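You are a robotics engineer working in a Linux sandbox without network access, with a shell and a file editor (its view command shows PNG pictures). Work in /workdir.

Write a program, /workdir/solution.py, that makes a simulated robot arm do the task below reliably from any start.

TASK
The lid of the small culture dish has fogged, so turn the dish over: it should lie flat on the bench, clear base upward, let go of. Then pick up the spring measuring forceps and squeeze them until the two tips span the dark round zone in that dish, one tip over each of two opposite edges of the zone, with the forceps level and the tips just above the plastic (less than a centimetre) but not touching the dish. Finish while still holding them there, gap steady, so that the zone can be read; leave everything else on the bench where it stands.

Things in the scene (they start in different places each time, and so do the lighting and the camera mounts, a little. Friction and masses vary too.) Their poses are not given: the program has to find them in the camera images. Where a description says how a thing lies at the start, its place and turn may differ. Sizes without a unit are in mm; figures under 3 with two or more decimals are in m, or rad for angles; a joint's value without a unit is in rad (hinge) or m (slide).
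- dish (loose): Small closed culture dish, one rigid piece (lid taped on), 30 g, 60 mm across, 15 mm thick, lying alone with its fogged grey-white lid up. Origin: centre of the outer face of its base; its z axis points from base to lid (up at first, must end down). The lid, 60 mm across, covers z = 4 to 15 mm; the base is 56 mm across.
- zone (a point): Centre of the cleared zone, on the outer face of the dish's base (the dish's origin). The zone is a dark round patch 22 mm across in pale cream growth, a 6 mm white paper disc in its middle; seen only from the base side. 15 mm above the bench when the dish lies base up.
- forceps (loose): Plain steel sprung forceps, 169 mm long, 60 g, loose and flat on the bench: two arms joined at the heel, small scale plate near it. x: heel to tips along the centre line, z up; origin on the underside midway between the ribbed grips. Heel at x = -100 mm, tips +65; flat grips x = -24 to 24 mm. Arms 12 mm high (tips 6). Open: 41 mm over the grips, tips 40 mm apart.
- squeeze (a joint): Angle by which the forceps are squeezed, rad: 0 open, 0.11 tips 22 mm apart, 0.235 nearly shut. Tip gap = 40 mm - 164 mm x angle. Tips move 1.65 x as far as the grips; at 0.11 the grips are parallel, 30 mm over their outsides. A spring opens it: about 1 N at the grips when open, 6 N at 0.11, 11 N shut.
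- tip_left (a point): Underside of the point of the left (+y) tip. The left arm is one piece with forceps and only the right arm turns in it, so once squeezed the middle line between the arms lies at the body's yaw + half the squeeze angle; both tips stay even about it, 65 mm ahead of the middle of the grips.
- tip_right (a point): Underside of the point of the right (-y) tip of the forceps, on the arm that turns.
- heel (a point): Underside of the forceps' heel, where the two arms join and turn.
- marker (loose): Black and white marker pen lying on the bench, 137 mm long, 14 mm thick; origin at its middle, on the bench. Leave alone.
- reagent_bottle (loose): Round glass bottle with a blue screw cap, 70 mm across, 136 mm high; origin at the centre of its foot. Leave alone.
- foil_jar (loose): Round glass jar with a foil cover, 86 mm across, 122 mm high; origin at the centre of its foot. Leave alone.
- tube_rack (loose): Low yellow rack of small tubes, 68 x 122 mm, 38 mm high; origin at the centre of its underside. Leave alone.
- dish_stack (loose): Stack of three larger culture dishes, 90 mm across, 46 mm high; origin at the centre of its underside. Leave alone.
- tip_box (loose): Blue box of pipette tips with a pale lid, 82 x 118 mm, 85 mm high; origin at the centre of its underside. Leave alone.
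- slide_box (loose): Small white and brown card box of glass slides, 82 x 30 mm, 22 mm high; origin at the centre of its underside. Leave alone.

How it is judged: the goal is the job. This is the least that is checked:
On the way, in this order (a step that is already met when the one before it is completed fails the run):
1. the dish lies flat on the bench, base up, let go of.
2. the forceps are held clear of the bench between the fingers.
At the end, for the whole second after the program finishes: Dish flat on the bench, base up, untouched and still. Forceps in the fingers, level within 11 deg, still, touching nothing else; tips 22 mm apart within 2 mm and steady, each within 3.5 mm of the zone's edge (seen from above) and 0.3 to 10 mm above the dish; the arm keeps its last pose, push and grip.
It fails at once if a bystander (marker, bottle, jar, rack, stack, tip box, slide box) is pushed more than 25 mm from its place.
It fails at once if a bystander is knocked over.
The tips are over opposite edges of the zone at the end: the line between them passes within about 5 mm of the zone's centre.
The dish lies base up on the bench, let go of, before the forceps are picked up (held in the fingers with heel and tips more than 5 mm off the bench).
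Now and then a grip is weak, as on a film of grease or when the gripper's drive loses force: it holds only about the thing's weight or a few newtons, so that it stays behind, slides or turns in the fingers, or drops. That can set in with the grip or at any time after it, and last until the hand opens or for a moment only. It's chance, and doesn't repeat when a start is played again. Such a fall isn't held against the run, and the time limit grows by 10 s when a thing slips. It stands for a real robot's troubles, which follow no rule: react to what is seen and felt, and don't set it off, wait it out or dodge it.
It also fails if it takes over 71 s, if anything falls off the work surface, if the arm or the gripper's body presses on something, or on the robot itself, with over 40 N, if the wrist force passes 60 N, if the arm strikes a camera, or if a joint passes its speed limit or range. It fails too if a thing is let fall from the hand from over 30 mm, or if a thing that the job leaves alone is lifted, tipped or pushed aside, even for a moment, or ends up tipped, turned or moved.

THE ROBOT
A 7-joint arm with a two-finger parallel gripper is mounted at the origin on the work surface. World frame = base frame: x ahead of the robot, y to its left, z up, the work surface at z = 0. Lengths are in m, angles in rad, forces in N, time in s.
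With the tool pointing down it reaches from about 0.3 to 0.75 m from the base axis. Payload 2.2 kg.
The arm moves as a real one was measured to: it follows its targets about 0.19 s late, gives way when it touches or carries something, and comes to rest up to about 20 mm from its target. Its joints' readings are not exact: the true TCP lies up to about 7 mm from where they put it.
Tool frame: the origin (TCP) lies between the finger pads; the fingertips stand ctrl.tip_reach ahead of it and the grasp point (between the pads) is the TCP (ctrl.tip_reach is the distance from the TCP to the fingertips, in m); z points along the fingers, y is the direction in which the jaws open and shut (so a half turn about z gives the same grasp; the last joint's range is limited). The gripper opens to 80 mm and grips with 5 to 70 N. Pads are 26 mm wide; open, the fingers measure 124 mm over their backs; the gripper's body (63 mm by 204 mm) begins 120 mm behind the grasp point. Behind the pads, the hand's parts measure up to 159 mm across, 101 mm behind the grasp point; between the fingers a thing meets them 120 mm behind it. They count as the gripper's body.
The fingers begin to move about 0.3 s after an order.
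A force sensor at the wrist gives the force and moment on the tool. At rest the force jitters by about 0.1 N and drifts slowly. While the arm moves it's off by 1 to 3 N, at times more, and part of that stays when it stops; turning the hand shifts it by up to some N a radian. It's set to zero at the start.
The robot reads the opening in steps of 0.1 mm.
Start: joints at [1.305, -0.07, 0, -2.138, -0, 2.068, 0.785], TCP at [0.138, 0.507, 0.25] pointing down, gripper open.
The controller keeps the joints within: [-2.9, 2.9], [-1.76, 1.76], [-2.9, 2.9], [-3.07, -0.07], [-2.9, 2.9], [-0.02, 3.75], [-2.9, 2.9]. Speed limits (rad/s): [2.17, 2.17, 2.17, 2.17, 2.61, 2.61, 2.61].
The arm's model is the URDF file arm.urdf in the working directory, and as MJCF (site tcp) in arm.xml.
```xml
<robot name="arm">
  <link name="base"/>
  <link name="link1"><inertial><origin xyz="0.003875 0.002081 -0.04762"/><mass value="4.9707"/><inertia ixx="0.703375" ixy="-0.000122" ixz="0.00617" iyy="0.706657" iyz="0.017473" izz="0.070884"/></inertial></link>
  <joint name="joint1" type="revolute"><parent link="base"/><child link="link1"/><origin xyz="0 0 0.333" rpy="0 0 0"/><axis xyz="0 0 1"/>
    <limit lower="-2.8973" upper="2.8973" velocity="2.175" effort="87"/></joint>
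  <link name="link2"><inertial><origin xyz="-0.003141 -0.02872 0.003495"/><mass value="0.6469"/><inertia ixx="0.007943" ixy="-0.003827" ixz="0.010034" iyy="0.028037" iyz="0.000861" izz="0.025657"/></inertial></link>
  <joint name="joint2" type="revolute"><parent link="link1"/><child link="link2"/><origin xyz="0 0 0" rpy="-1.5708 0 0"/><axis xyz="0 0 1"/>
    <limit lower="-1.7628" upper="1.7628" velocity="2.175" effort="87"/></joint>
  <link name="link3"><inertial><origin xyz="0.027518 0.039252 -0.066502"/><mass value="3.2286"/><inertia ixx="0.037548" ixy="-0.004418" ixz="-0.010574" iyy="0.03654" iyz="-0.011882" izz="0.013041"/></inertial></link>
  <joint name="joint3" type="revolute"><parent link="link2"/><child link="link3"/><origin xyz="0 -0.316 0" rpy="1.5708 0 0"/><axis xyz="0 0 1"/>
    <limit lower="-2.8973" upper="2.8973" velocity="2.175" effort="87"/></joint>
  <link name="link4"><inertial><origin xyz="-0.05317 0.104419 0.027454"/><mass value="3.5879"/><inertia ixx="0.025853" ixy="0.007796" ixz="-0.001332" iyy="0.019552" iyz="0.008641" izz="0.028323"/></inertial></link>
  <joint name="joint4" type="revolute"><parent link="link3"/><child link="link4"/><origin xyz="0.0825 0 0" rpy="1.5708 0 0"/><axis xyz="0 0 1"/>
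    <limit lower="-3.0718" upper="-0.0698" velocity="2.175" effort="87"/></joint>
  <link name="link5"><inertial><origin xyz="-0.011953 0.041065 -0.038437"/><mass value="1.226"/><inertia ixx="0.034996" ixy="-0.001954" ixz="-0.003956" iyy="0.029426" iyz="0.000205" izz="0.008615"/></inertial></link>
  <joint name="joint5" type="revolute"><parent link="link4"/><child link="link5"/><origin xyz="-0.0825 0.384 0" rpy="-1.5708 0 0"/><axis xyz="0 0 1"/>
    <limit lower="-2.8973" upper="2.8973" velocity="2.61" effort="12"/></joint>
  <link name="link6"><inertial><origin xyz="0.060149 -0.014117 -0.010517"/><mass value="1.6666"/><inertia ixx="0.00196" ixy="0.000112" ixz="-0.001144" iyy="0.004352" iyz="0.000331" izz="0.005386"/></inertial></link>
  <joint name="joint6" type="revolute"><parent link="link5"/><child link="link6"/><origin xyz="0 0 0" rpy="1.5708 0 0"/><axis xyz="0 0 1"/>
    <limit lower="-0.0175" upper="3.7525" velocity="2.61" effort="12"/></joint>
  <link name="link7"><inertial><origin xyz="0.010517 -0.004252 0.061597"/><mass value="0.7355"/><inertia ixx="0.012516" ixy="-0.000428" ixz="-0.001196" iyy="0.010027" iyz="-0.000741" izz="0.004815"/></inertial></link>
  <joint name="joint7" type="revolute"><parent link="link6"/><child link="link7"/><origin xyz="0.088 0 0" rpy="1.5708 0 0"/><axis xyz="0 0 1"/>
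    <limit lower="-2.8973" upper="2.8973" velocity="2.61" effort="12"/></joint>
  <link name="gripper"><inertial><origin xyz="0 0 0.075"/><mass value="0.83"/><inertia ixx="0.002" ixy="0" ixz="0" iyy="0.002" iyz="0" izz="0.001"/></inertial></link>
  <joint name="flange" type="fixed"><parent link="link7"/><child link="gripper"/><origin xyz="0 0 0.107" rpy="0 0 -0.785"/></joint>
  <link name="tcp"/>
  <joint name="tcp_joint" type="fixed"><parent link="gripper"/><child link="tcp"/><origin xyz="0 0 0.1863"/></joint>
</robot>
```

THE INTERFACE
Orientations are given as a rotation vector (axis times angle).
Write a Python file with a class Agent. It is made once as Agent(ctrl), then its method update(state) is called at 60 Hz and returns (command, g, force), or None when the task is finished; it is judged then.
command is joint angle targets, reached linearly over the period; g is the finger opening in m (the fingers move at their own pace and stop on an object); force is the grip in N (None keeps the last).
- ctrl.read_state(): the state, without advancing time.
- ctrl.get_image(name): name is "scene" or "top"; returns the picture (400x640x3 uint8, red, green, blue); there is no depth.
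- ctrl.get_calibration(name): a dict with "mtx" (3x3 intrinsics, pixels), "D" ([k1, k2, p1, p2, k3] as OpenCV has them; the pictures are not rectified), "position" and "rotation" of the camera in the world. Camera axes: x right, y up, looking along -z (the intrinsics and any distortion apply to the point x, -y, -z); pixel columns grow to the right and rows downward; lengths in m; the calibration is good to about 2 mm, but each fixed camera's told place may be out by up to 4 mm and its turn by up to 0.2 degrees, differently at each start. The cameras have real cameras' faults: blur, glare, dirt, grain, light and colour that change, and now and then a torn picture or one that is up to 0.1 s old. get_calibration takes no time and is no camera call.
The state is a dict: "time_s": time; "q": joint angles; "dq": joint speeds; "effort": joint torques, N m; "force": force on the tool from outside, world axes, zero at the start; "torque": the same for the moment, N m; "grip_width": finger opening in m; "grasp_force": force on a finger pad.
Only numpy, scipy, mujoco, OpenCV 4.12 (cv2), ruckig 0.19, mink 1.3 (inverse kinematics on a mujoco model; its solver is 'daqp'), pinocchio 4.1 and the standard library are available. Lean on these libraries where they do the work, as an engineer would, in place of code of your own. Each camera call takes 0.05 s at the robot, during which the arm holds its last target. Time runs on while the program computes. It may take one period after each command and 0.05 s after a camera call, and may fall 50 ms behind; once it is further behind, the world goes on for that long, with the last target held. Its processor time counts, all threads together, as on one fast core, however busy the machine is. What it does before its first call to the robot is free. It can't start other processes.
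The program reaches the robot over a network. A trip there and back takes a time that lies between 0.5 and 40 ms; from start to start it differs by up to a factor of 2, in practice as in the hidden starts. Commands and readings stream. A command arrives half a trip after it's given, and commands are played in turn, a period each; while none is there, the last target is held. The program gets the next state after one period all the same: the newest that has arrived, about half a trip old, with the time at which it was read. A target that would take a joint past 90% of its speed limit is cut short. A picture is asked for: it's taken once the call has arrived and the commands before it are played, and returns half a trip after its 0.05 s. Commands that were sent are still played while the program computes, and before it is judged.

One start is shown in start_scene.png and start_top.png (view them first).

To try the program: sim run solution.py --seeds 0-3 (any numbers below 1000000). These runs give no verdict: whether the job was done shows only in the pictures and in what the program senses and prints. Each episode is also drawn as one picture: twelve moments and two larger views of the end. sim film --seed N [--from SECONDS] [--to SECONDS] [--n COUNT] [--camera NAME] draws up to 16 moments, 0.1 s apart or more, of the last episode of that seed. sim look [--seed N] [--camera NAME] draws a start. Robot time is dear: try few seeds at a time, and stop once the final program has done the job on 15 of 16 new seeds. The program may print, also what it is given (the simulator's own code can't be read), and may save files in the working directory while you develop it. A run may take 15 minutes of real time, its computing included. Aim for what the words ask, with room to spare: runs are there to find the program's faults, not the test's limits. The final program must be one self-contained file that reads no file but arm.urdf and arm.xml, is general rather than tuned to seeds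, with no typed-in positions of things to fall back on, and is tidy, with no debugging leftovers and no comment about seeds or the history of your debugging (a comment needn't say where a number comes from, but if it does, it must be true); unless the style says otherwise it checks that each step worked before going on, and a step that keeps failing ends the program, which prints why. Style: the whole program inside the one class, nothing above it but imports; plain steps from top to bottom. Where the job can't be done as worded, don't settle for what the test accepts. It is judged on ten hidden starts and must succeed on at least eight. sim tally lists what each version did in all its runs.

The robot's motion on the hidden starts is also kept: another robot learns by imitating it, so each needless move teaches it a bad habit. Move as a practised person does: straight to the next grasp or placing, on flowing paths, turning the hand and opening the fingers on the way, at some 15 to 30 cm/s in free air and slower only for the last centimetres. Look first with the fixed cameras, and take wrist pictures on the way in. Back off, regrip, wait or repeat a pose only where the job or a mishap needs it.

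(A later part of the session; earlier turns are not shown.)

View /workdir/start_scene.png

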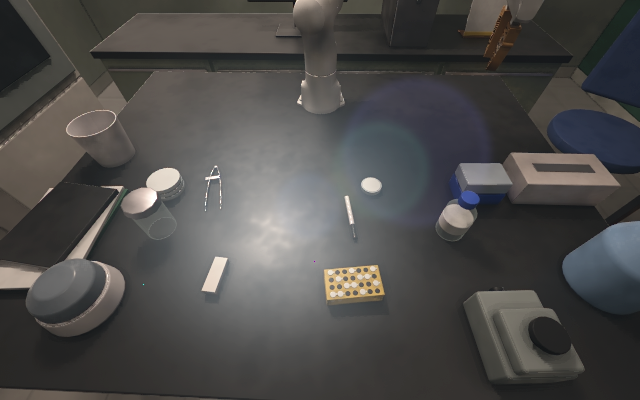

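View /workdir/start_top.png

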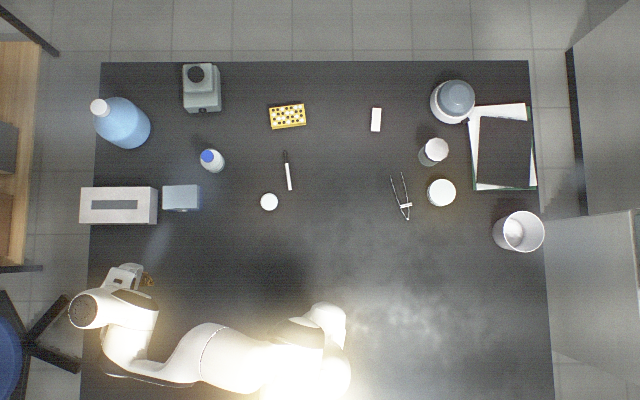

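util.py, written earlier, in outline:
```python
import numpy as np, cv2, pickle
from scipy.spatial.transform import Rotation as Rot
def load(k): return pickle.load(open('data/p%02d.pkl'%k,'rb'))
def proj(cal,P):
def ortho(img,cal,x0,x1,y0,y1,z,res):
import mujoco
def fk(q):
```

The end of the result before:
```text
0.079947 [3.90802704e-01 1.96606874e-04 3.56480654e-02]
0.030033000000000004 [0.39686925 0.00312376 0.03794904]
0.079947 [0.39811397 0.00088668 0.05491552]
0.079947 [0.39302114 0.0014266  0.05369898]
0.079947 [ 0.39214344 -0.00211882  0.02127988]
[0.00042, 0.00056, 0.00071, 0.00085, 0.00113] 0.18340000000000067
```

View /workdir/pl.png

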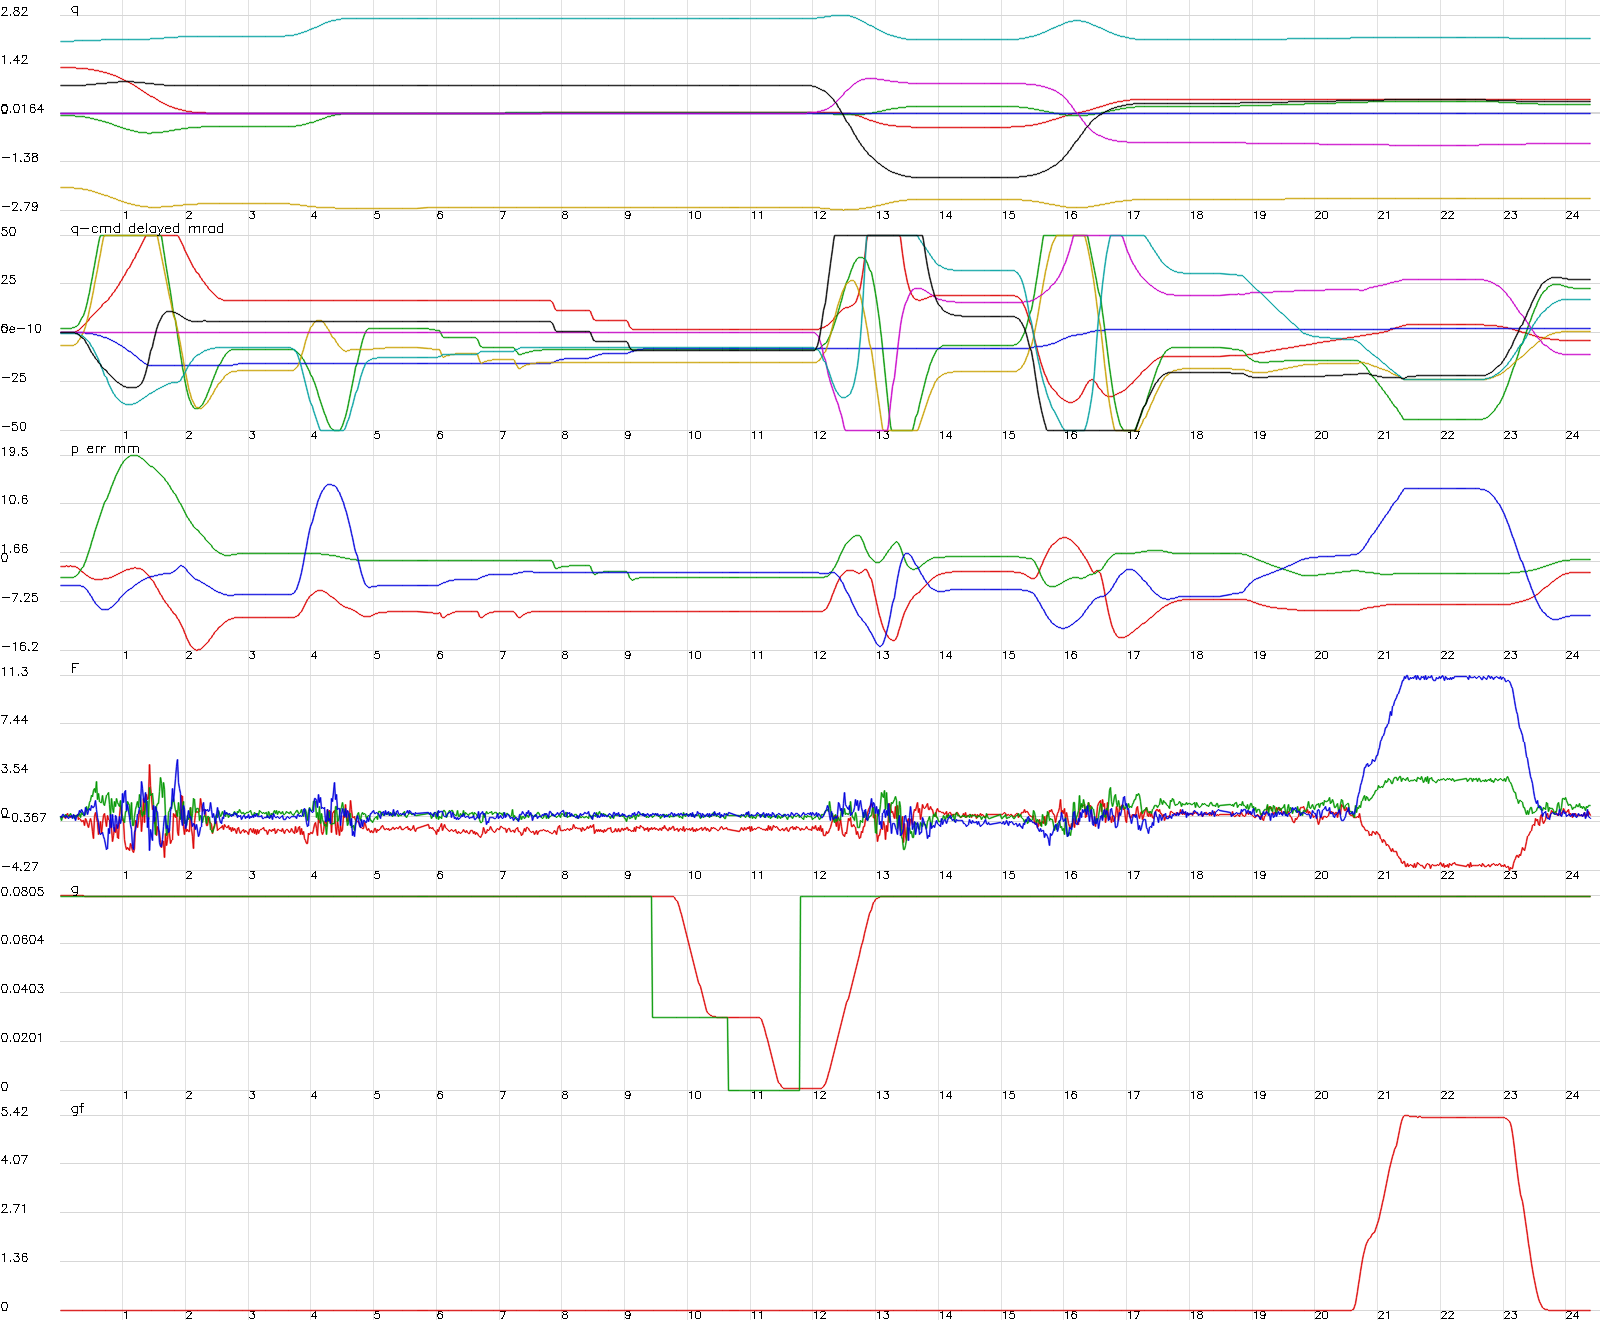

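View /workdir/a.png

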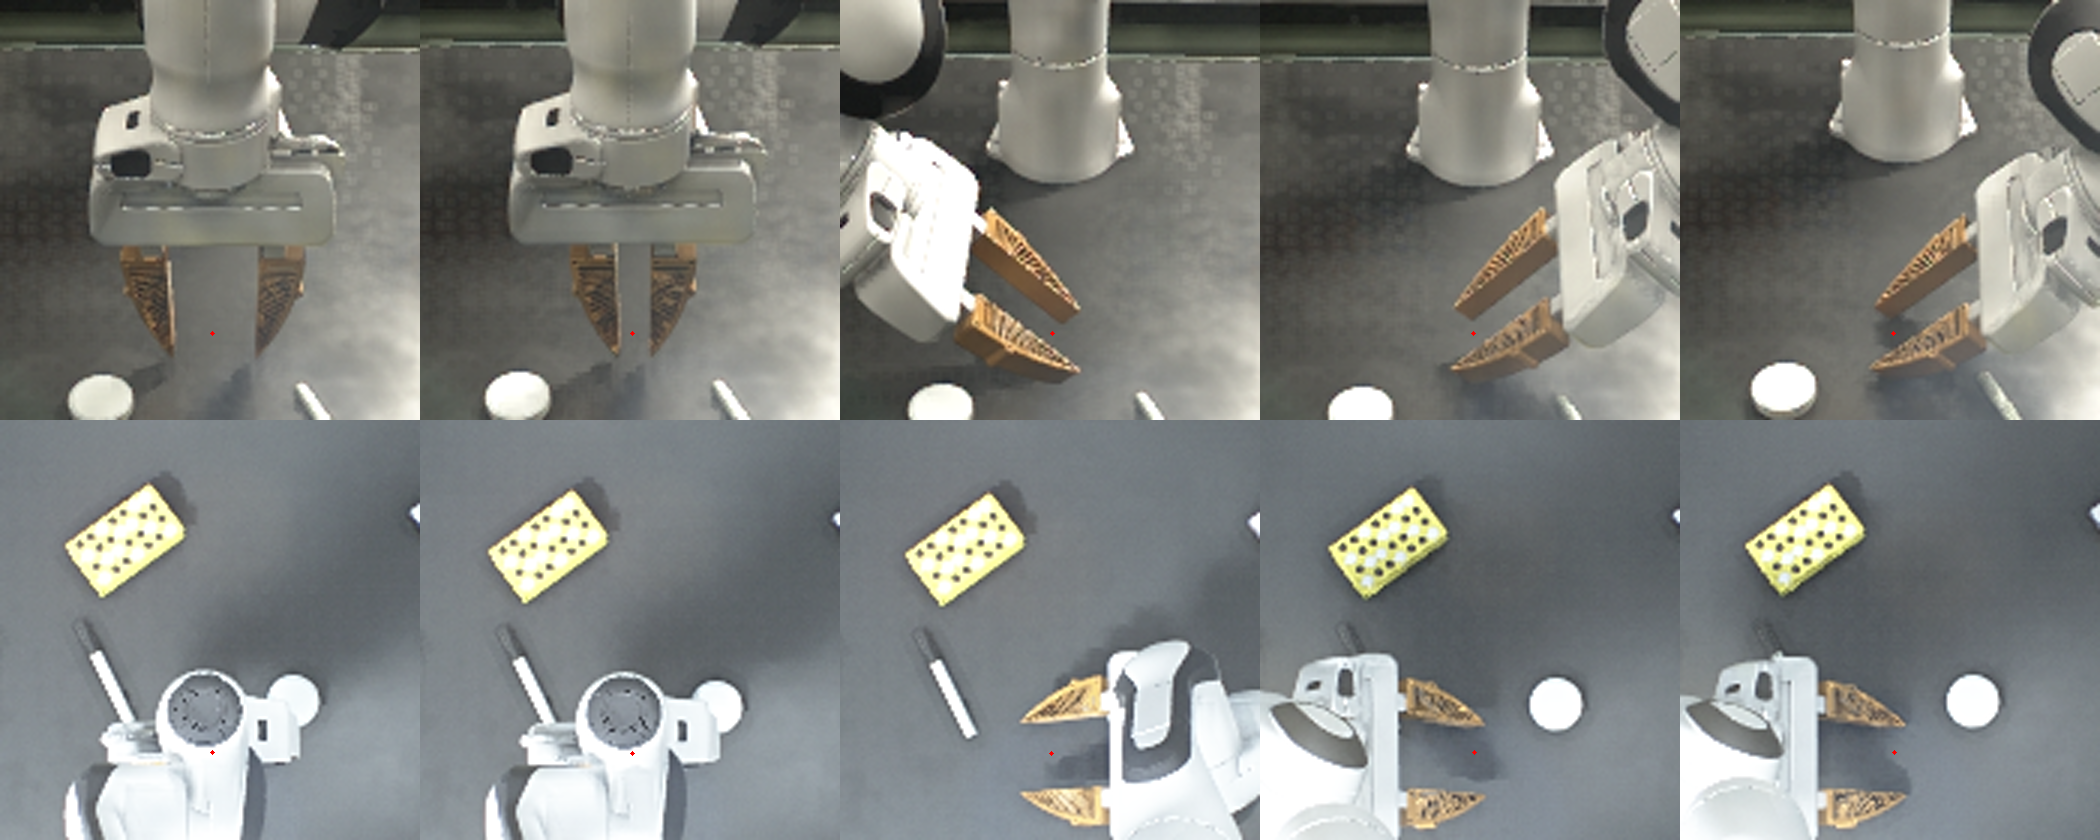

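```bash
cd /workdir; cat > fit.py <<'E'
from util import *
from scipy.signal import savgol_filter as sg
log,ims,cal=pickle.load(open('ident.pkl','rb'))
t=np.array([l[0]['time_s'] for l in log]); q=np.array([l[0]['q'] for l in log]); c=np.array([l[1] for l in log]); dq=np.array([l[0]['dq'] for l in log]); ef=np.array([l[0]['effort'] for l in log])
print(np.unique(np.round(np.diff(t),3),return_counts=True))
ddq=sg(dq,7,2,deriv=1,delta=1/60,axis=0)
G=[];I=[]
for a,b,e in zip(q,dq,ddq):
    Dd.qpos[:]=a;Dd.qvel[:]=0;Dd.qacc[:]=0; mujoco.mj_inverse(M,Dd); g=Dd.qfrc_inverse.copy(); G.append(g)
    Dd.qvel[:]=b;Dd.qacc[:]=e; mujoco.mj_inverse(M,Dd); I.append(Dd.qfrc_inverse-g)
G=np.array(G);I=np.array(I)
for j in range(7):
  best=None
  for d in np.arange(0,.2,.008):
    e=np.interp(t-d,t,c[:,j])-q[:,j]; m=(abs(dq[:,j])>.01)&(t<20.4)
    if m.sum()<10: break
    A=np.c_[dq[:,j],np.sign(dq[:,j]),I[:,j],G[:,j],np.ones(len(t))][m]
    x,*_=np.linalg.lstsq(A,e[m],rcond=None); r=(A@x-e[m]).std()
    if best is None or r<best[0]: best=(r,d,x)
  if best: print(j,'res %.4f d %.3f'%best[:2],best[2].round(4))
plot([('j%d e, (eff-G)/100,dq/10'%j,t,np.c_[np.interp(t-.04,t,c[:,j])-q[:,j]-.17*dq[:,j],(ef-G)[:,j]/100,dq[:,j].clip(-.1,.1)/10].clip(-.06,.06)) for j in range(7)],'pl.png',H=190)
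E
python fit.py
```

View /workdir/pl.png

```text
(array([0.   , 0.017, 0.175, 0.183]), array([   1, 1409,    2,    3]))
0 res 0.0156 d 0.176 [ 0.0568  0.0138  0.0033  0.     -0.0041]
1 res 0.0080 d 0.176 [ 0.1126  0.0209  0.0057 -0.0005 -0.0239]
2 res 0.0030 d 0.000 [-0.01    0.0047  0.0031 -0.0618  0.0051]
3 res 0.0090 d 0.192 [ 0.1368  0.0103  0.0006  0.0012 -0.0133]
4 res 0.0153 d 0.080 [0.1572 0.0308 0.0614 0.0149 0.0132]
5 res 0.0146 d 0.192 [ 0.0603  0.0204 -0.0325  0.0046 -0.0169]
6 res 0.0625 d 0.192 [ 0.1174 -0.0218  0.228   2.9472 -0.0119]
```

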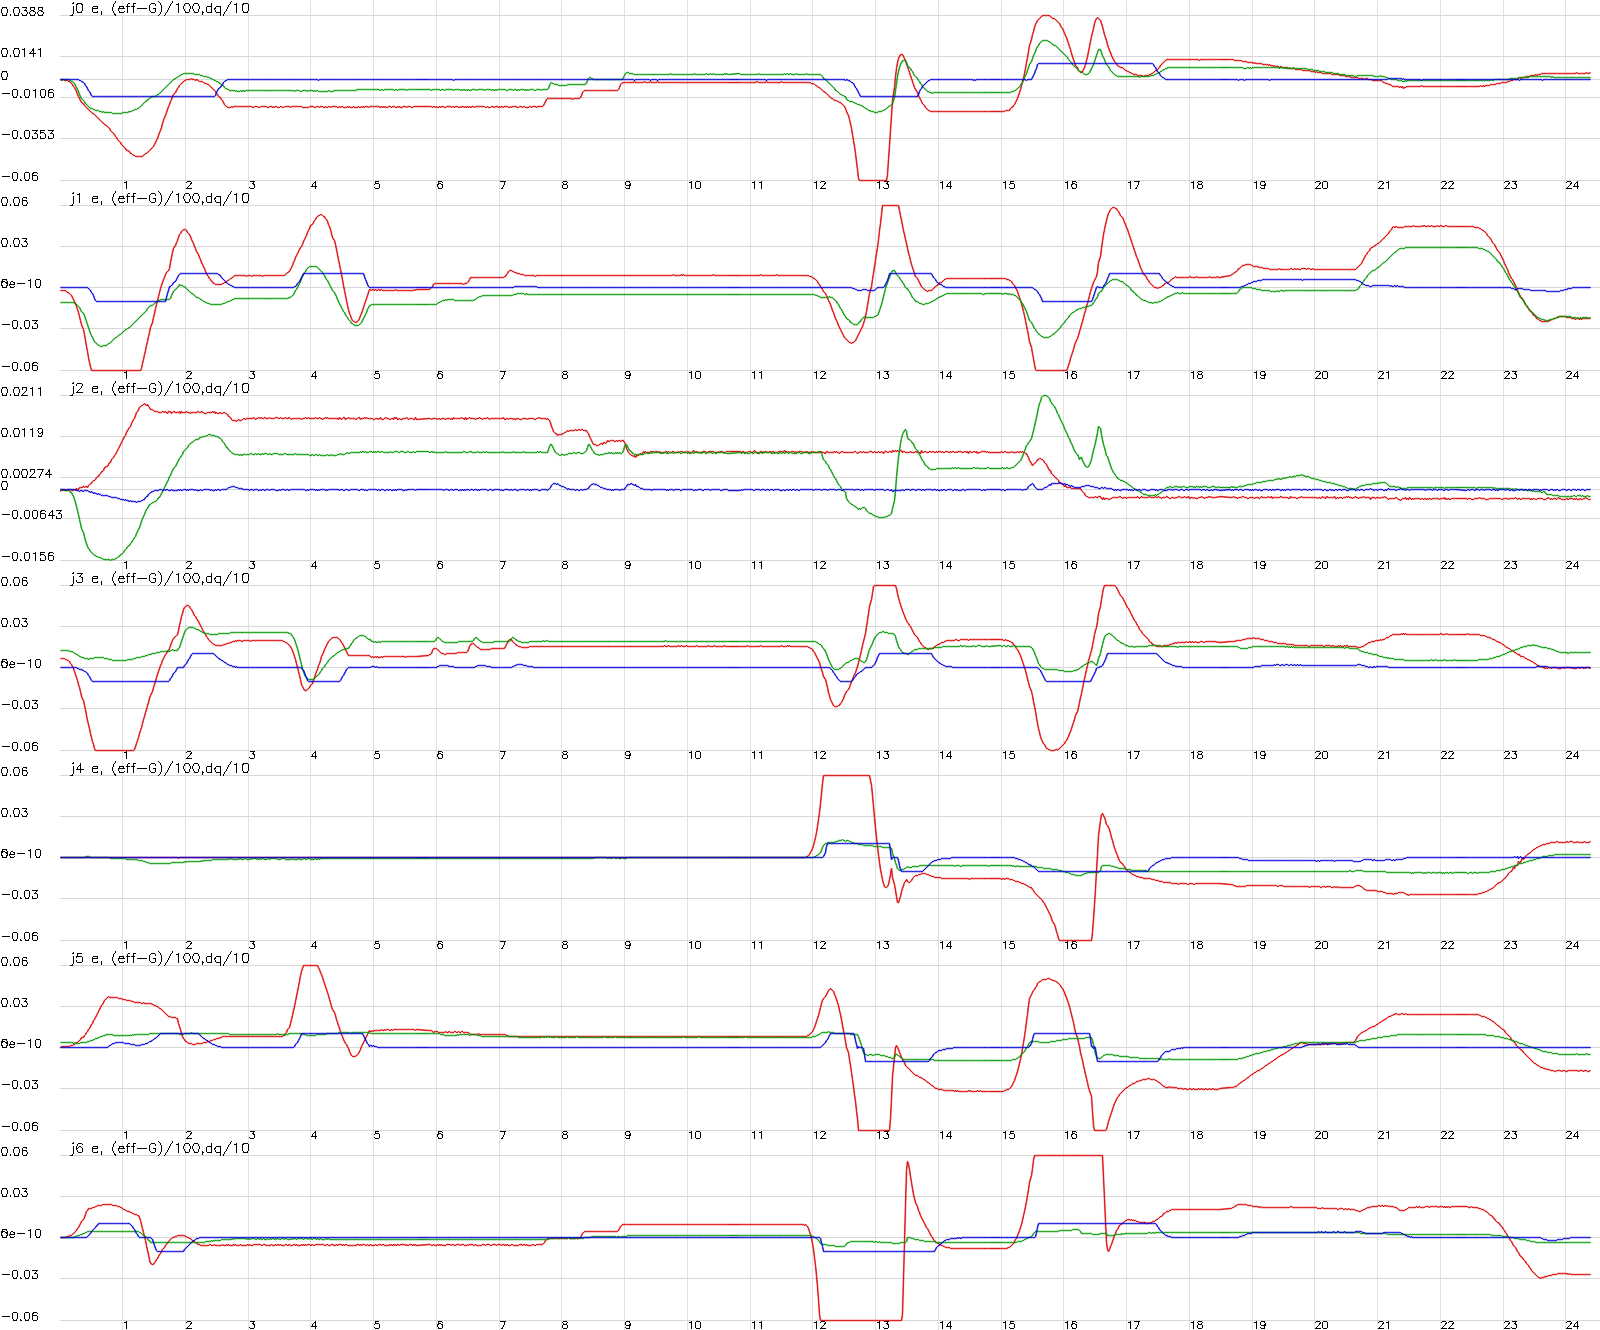

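```bash
cd /workdir; cat >> fit.py <<'E'
Js=[]
for a in q:
    Dd.qpos[:]=a; mujoco.mj_kinematics(M,Dd); mujoco.mj_comPos(M,Dd); jp=np.zeros((3,7)); jr=np.zeros((3,7)); 
    p=Dd.site_xpos[0]-0.1863*Dd.site_xmat[0].reshape(3,3)[:,2]; mujoco.mj_jac(M,Dd,jp,jr,p,8); jt=np.zeros((3,7)); mujoco.mj_jacSite(M,Dd,jt,None,0); Js.append((jp,jr,jt))
Js=np.array(Js)
from scipy.signal import lfilter
res=[]
for pt in (0,2):
 for tau in (0,.02,.04,.06,.09):
  for d in np.arange(0,.14,.0167):
    al=np.exp(-1/60/tau) if tau else 0
    cf=lfilter([1-al],[1,-al],c-c[0],axis=0)+c[0]
    e=np.array([np.interp(t-d,t,cf[:,j]) for j in range(7)]).T-q
    JP=np.einsum('nki,nkj->nij',Js[:,pt],Js[:,pt]); JR=np.einsum('nki,nkj->nij',Js[:,1],Js[:,1])
    cols=[e*np.eye(7)[j] for j in range(7)]+[np.einsum('nij,nj->ni',X,e) for X in (JP,JR)]+[-dq*np.eye(7)[j] for j in range(7)]+[-np.einsum('nij,nj->ni',X,dq) for X in (JP,JR)]+[Js[:,0,2],Js[:,2,2],G]
    A=np.stack(cols,-1).reshape(-1,len(cols)); b=(ef-G).ravel(); x=np.linalg.lstsq(A,b,rcond=None)[0]; res.append(((A@x-b).std(),pt,tau,d,x))
res.sort(key=lambda r:r[0]); np.set_printoptions(suppress=True,linewidth=200)
for r in res[:5]: print(np.round(r[:4],3),r[4].round(2))
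plot([('j%d friction,dq'%j,t,np.c_[(ef-G-I)[:,j],dq[:,j].clip(-.1,.1)*5]) for j in range(7)],'pl.png',H=190)
E
python fit.py
```

View /workdir/pl.png

```text
(array([0.   , 0.017, 0.175, 0.183]), array([   1, 1409,    2,    3]))
0 res 0.0156 d 0.176 [ 0.0568  0.0138  0.0033  0.     -0.0041]
1 res 0.0080 d 0.176 [ 0.1126  0.0209  0.0057 -0.0005 -0.0239]
2 res 0.0030 d 0.000 [-0.01    0.0047  0.0031 -0.0618  0.0051]
3 res 0.0090 d 0.192 [ 0.1368  0.0103  0.0006  0.0012 -0.0133]
4 res 0.0153 d 0.080 [0.1572 0.0308 0.0614 0.0149 0.0132]
5 res 0.0146 d 0.192 [ 0.0603  0.0204 -0.0325  0.0046 -0.0169]
6 res 0.0625 d 0.192 [ 0.1174 -0.0218  0.228   2.9472 -0.0119]
[0.214 0.    0.09  0.067] [ 28.18  34.43  50.8   23.07  30.51  22.49  -3.48 373.95   7.3    2.8    6.47  -3.05   5.23   2.22   1.5   -0.4   20.93   0.78   0.71   0.57  -0.02]
[0.216 0.    0.09  0.05 ] [ 26.46  33.82  51.16  21.76  29.55  21.28  -3.   356.56   6.63   3.06   6.74   0.13   5.11   2.63   1.68  -0.4   25.39   0.82   1.37   0.6   -0.03]
[0.218 0.    0.06  0.083] [ 27.97  33.38  51.07  22.52  29.7   22.23  -3.69 378.15   7.54   3.14   6.8   -5.77   5.46   2.52   1.75  -0.47  25.98   0.91   0.73   0.55  -0.02]
[0.22  0.    0.06  0.067] [ 26.19  32.71  51.34  21.08  29.04  20.99  -3.19 359.66   6.81   3.37   7.01  -2.     5.26   2.95   1.92  -0.47  30.22   0.94   1.43   0.58  -0.03]
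[0.221 0.    0.04  0.083] [ 26.32  32.35  51.36  21.07  28.73  21.04  -3.35 363.77   7.     3.47   7.11  -3.67   5.38   3.     2.    -0.51  31.74   0.99   1.34   0.57  -0.03]
```

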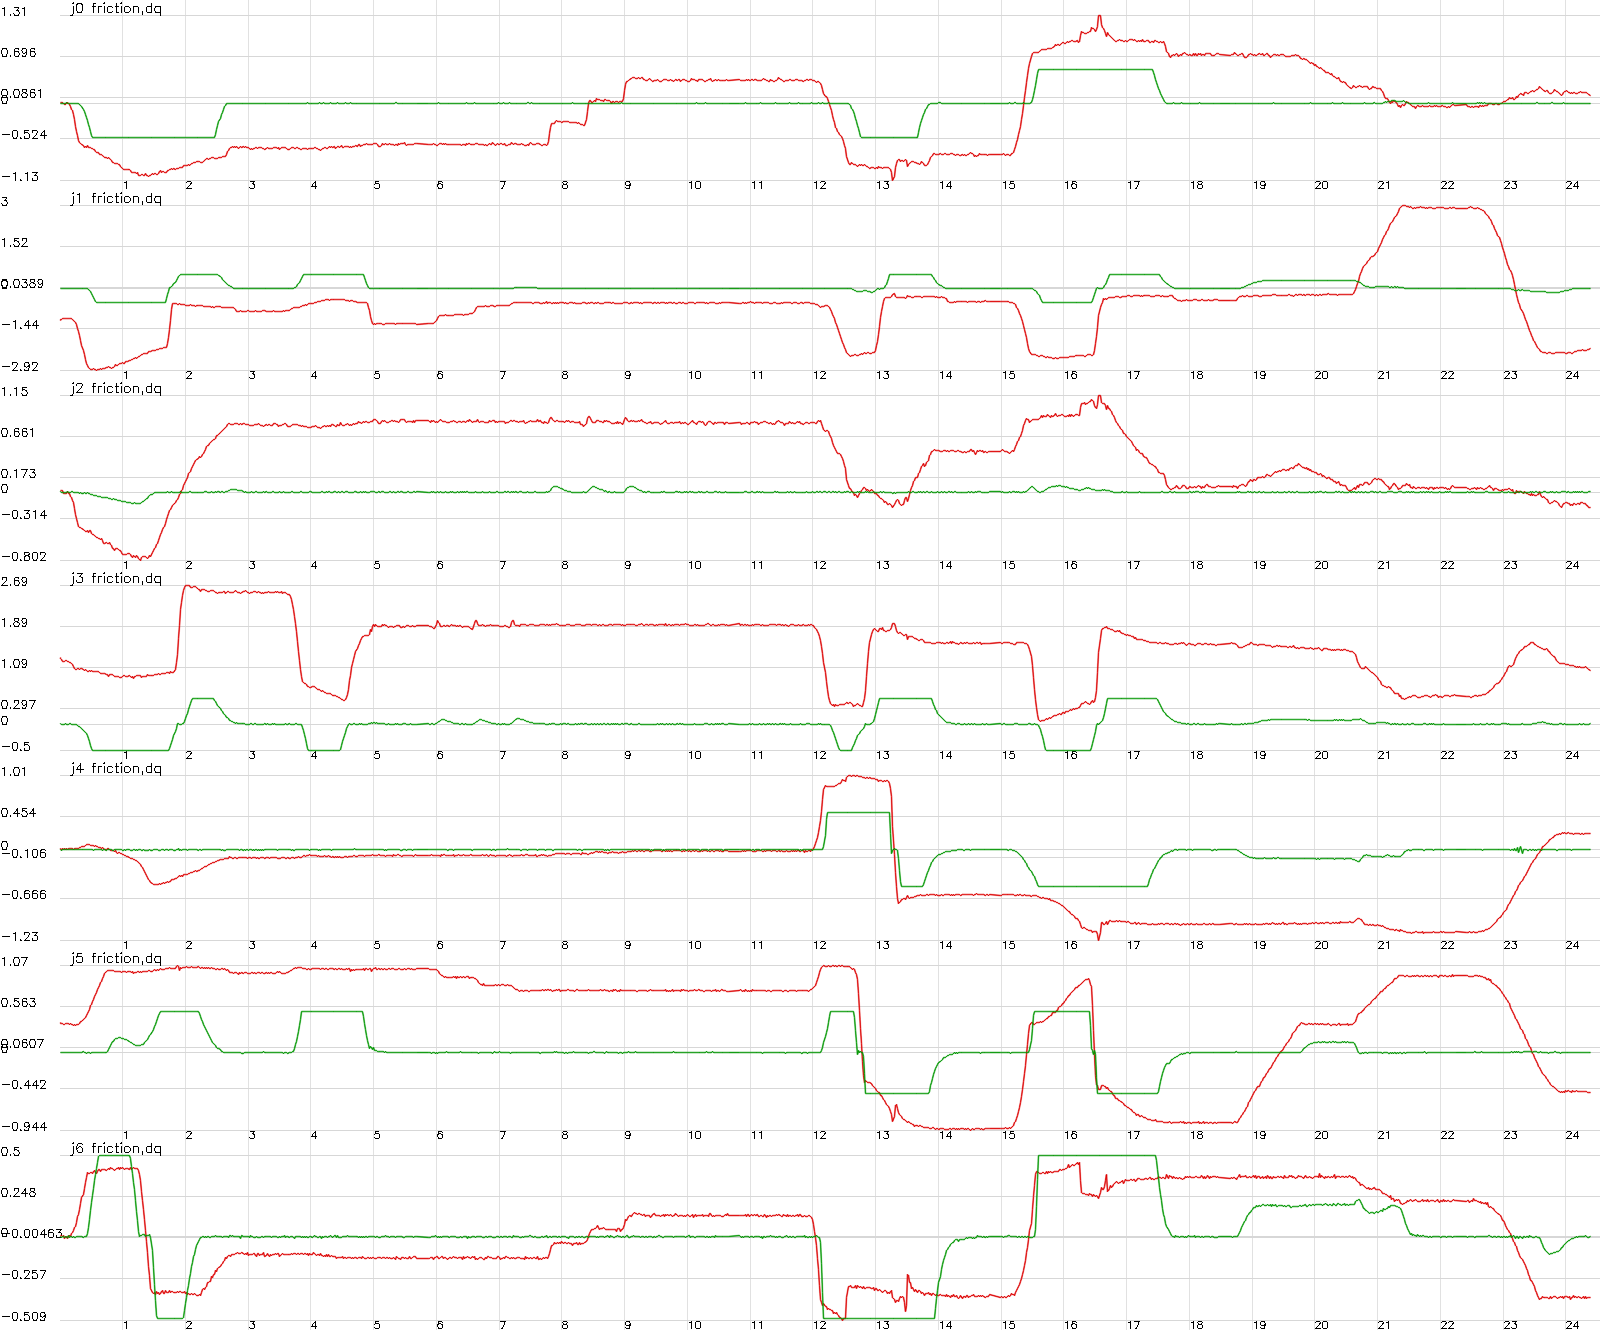

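```bash
cd /workdir; sed -i 's/A=np.stack(cols,-1).reshape(-1,len(cols)); b=(ef-G).ravel()/mm=~(((t>12.2)\&(t<14.2))|((t>15.8)\&(t<17.5))); A=np.stack(cols,-1)[mm].reshape(-1,len(cols)); b=(ef-G)[mm].ravel()/; s/for tau in (0,.02,.04,.06,.09)/for tau in (0,.02,.04,.06,.08,.1)/; s/np.arange(0,.14,.0167)/np.arange(0,.14,.00833)/' fit.py; python fit.py | tail -5; python -c "
from util import *
log,ims,cal=pickle.load(open('ident.pkl','rb'))
c=np.array([l[1] for l in log]); print(abs(np.diff(c,axis=0)).max(0)*60, abs(np.array([l[0]['dq'] for l in log])).max(0))"
```

```text
[0.019 0.    0.02  0.1  ] [ 40.22  29.81  49.04  24.12  34.67  24.7   10.3  396.06  15.2    5.4    7.15   3.95   5.97   3.54   2.54   1.39  35.99   2.    -0.34   0.37  -0.  ]
[0.021 0.    0.04  0.083] [ 40.    30.03  49.08  24.08  34.85  24.9   10.41 394.58  14.86   5.26   7.07   4.73   5.87   3.54   2.5    1.38  34.71   1.92  -0.27   0.36  -0.  ]
[0.022 0.    0.    0.117] [ 40.7   29.93  48.87  24.46  34.22  24.24  10.07 402.07  16.12   5.3    7.14   2.26   6.     3.23   2.37   1.3   35.19   2.04  -0.69   0.42   0.  ]
[0.024 0.    0.06  0.075] [ 40.26  30.65  48.87  24.43  34.67  24.76  10.38 399.59  15.32   4.81   6.88   4.17   5.7    3.1    2.17   1.24  30.78   1.8   -0.59   0.41   0.  ]
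[0.024 0.    0.    0.108] [ 39.89  29.63  49.18  23.85  34.94  24.98  10.41 391.41  14.61   5.55   7.2    4.86   5.99   3.79   2.71   1.46  37.17   1.99  -0.08   0.33  -0.01]
[1.15868498e+00 6.37680656e-01 1.54205867e-05 6.57355220e-01
 2.51632149e+00 1.00324417e+00 3.22601731e+00] [1.13106305 0.6217404  0.02756299 0.6344781  2.21442272 1.28545677
 2.17432896]
```

```bash
cd /workdir; cat >> fit.py <<'E'
Rs=np.array([fk(a)[1] for a in q])
cols=[np.sign(dq)*np.eye(7)[j] for j in range(7)]+[dq*np.eye(7)[j] for j in range(7)]+[Js[:,0,2]]+[np.einsum('nki,nk->ni',Js[:,1],np.cross(Rs[:,:,k],[0,0,1])) for k in range(3)]+[I]
m=((abs(dq)>.008)&(t<20.4)[:,None]).ravel()
A=np.stack(cols,-1).reshape(-1,len(cols))[m]; b=(ef-G-I).ravel()[m]; x=np.linalg.lstsq(A,b,rcond=None)[0]; print(x.round(3),(A@x-b).std())
E
python fit.py | tail -1
cat > t.py <<'E'
from util import *
pos=[(135,150),(1062-625,140),(1712-1250,138),(185,610-376),(1060-625,575-376),(1478-1250,533-376)]
o=[]
for k,(u,v) in enumerate(pos):
    d=load(k); x=.8-v*.0016; y=.5-u*.0016
    o.append(np.vstack([ortho(np.mean(d[n],0).astype(np.uint8),d[n+'_cal'],x-.11,x+.11,y-.09,y+.09,.01,.00055)[:399,:327] for n in ('top','scene')]))
cv2.imwrite('a.png',np.hstack(o)[...,::-1])
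E
python t.py; sim look --seed 1 --camera wrist; sim look --seed 1
```

View /workdir/a.png

```text
[ 0.821  0.968  0.88   0.766  0.829  0.639  0.402  0.21   0.054 -6.58   0.019  0.116 -0.004 -0.031  3.585  0.066 -0.069  0.457  0.001] 0.0798416944036364
picture: /workdir/pics/look_2.png
refused: cameras: scene, top
```

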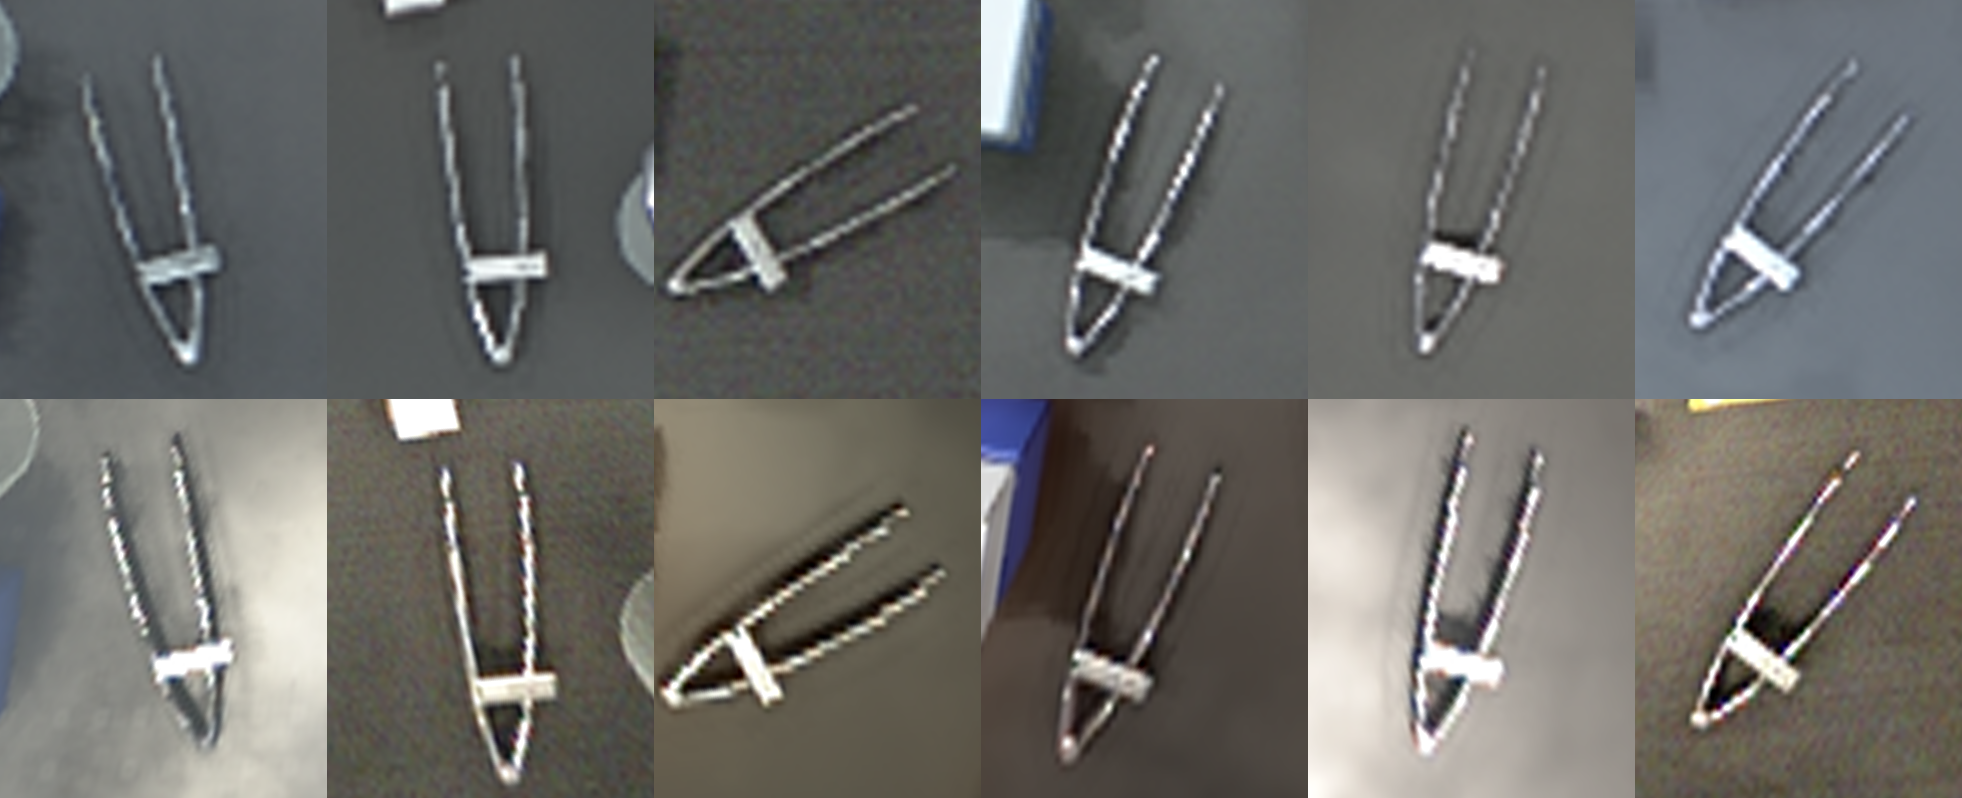

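```bash
cd /workdir; cat > t.py <<'E'
from util import *
import time
from scipy.optimize import minimize
RES=.002
def templ(yaw,res,n):
    S=4; im=np.zeros((n*S,n*S),np.float32); c,s=np.cos(yaw),np.sin(yaw)
    def px(P):
        P=np.array(P,float)*1e-3; X=c*P[:,0]-s*P[:,1]; Y=s*P[:,0]+c*P[:,1]
        return np.round(np.c_[-Y,-X]/res*S+n*S/2-.5).astype(np.int32)
    for sg in (1,-1): cv2.polylines(im,[px([(-100,0),(-62,12.5*sg),(-24,16.5*sg),(24,19*sg),(65,20*sg)])],False,.5,int(.003/res*S))
    cv2.fillPoly(im,[px([(-58,15),(-46,15),(-46,-28),(-58,-28)])],1)
    return cv2.resize(im,(n,n),interpolation=cv2.INTER_AREA)
def band(g,res): return cv2.GaussianBlur(g,(0,0),.0015/res)-cv2.GaussianBlur(g,(0,0),.006/res)
acc={'top':[],'scene':[]}
for k in range(12):
    d=load(k); G={n:np.median(d[n],0).astype(np.float32).mean(2) for n in ('top','scene')}
    b=band(ortho(G['top'],d['top_cal'],.2,.85,-.5,.5,.012,RES),RES)
    best=[]
    for yaw in np.radians(np.arange(-90,90,4)):
        r=cv2.matchTemplate(b,band(templ(yaw,RES,111),RES),cv2.TM_CCOEFF_NORMED); _,m,_,l=cv2.minMaxLoc(r); best.append((m,.85-(l[1]+55)*RES,.5-(l[0]+55)*RES,yaw))
    m,*p=max(best); out=[]
    for n in G:
        def crop(p,res,img):
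            X,Y=np.meshgrid((np.arange(.22/res)-.11/res+.5)*-res,(np.arange(.22/res)-.11/res+.5)*-res,indexing='ij'); c,s=np.cos(p[2]),np.sin(p[2])
            uv=proj(d[n+'_cal'],np.stack([p[0]+c*X-s*Y,p[1]+s*X+c*Y,X*0+.012],-1)).astype(np.float32); return cv2.remap(img,uv[...,0],uv[...,1],cv2.INTER_CUBIC)
        T=band(templ(0,.001,220),.001)
        f=lambda p:-np.corrcoef(band(crop(p,.001,G[n]),.001)[:,75:145].ravel(),T[:,75:145].ravel())[0,1]
        r=minimize(f,p,method='Nelder-Mead',options=dict(initial_simplex=np.array(p)+np.r_[np.zeros((1,3)),np.diag([.004,.004,.03])],xatol=1e-4,fatol=1e-3))
        out.append((r.x*[1e3,1e3,57.3]).round(1).tolist()+[round(-r.fun,2)]); c=crop(r.x,.00025,G[n]); c-=np.median(c); acc[n].append(c/c[:,300:580].std())
    print(k,round(m,2),out)
im=np.hstack([np.mean(acc[n],0)[:,240:640] for n in acc]); im=cv2.cvtColor((im*30+70).clip(0,255).astype(np.uint8),8)
for i in range(0,880,40): cv2.putText(im,str(110-i//4),(0,i+4),0,.4,(0,255,255)); cv2.line(im,(30,i),(60,i),(0,255,255))
cv2.imwrite('a.png',im)
m=np.mean(acc['top'],0)
for x in range(-100,75,5):
    r=m[440-x*4]; l=r[330:440].argmax()+330; rr=r[440:570].argmax()+440; print(x,(439.5-l)/4,(439.5-rr)/4,r[l].round(1),r[rr].round(1))
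E
python t.py
```

View /workdir/a.png

```text
0 0.58 [[571.7, 294.0, 13.6, np.float64(0.73)], [573.6, 297.7, 16.4, np.float64(0.29)]]
1 0.57 [[589.4, -196.5, 4.3, np.float64(0.73)], [579.6, -200.0, 5.1, np.float64(0.69)]]
2 0.58 [[581.8, -247.0, -60.2, np.float64(0.77)], [576.9, -243.5, -59.4, np.float64(0.71)]]
3 0.64 [[437.0, 205.5, -22.0, np.float64(0.78)], [437.1, 208.9, -21.8, np.float64(0.79)]]
4 0.7 [[498.9, -198.2, -16.1, np.float64(0.79)], [499.1, -197.1, -15.2, np.float64(0.65)]]
5 0.65 [[561.7, 128.9, -38.2, np.float64(0.8)], [562.2, 128.9, -37.4, np.float64(0.74)]]
6 0.53 [[574.8, -181.4, -14.0, np.float64(0.79)], [576.6, -177.8, -13.8, np.float64(0.73)]]
7 0.64 [[525.0, 317.8, 40.1, np.float64(0.8)], [524.4, 319.7, 39.0, np.float64(0.76)]]
8 0.64 [[462.9, -252.1, -6.4, np.float64(0.78)], [465.9, -250.8, -7.0, np.float64(0.46)]]
9 0.71 [[491.6, 212.6, 53.7, np.float64(0.74)], [484.5, 213.5, 53.0, np.float64(0.7)]]
10 0.78 [[548.8, -189.3, 18.0, np.float64(0.8)], [550.7, -187.1, 18.4, np.float64(0.77)]]
11 0.61 [[604.2, -231.9, -49.6, np.float64(0.7)], [608.4, -231.6, -48.7, np.float64(0.66)]]
-100 0.625 -0.125 4.5 4.4
-95 3.625 -2.625 2.6 2.7
-90 5.875 -6.125 1.9 1.8
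-85 7.125 -7.625 1.6 1.8
-80 8.625 -9.125 1.7 2.0
-75 10.125 -10.625 2.2 2.2
-70 11.375 -12.125 2.4 2.3
-65 12.875 -12.375 2.4 2.5
-60 13.125 -13.375 2.0 1.9
-55 11.375 -20.875 4.3 4.4
-50 9.875 -0.125 4.2 4.1
-45 14.375 -15.375 2.4 2.6
-40 15.375 -15.875 1.6 1.9
-35 16.125 -16.875 2.2 2.0
-30 16.875 -17.375 2.3 2.3
-25 17.375 -17.875 2.2 2.3
-20 18.125 -17.625 2.3 2.7
-15 18.125 -18.375 2.2 2.1
-10 18.375 -18.625 1.9 2.0
-5 18.625 -18.625 1.7 1.8
0 18.875 -18.875 1.4 1.7
5 19.125 -19.375 1.6 1.6
10 19.375 -19.875 1.7 1.8
15 19.375 -20.125 2.3 2.0
20 19.875 -20.125 2.3 2.3
25 20.125 -20.625 2.1 2.0
30 20.375 -20.375 2.1 1.7
35 20.625 -20.625 2.2 1.8
40 20.125 -20.875 1.8 2.1
45 20.375 -20.625 1.9 2.2
50 20.375 -20.625 1.6 1.4
55 20.125 -20.375 1.1 1.0
60 19.875 -20.625 1.5 1.4
65 19.625 -21.375 0.5 0.4
70 6.625 -26.375 -0.0 0.0
```

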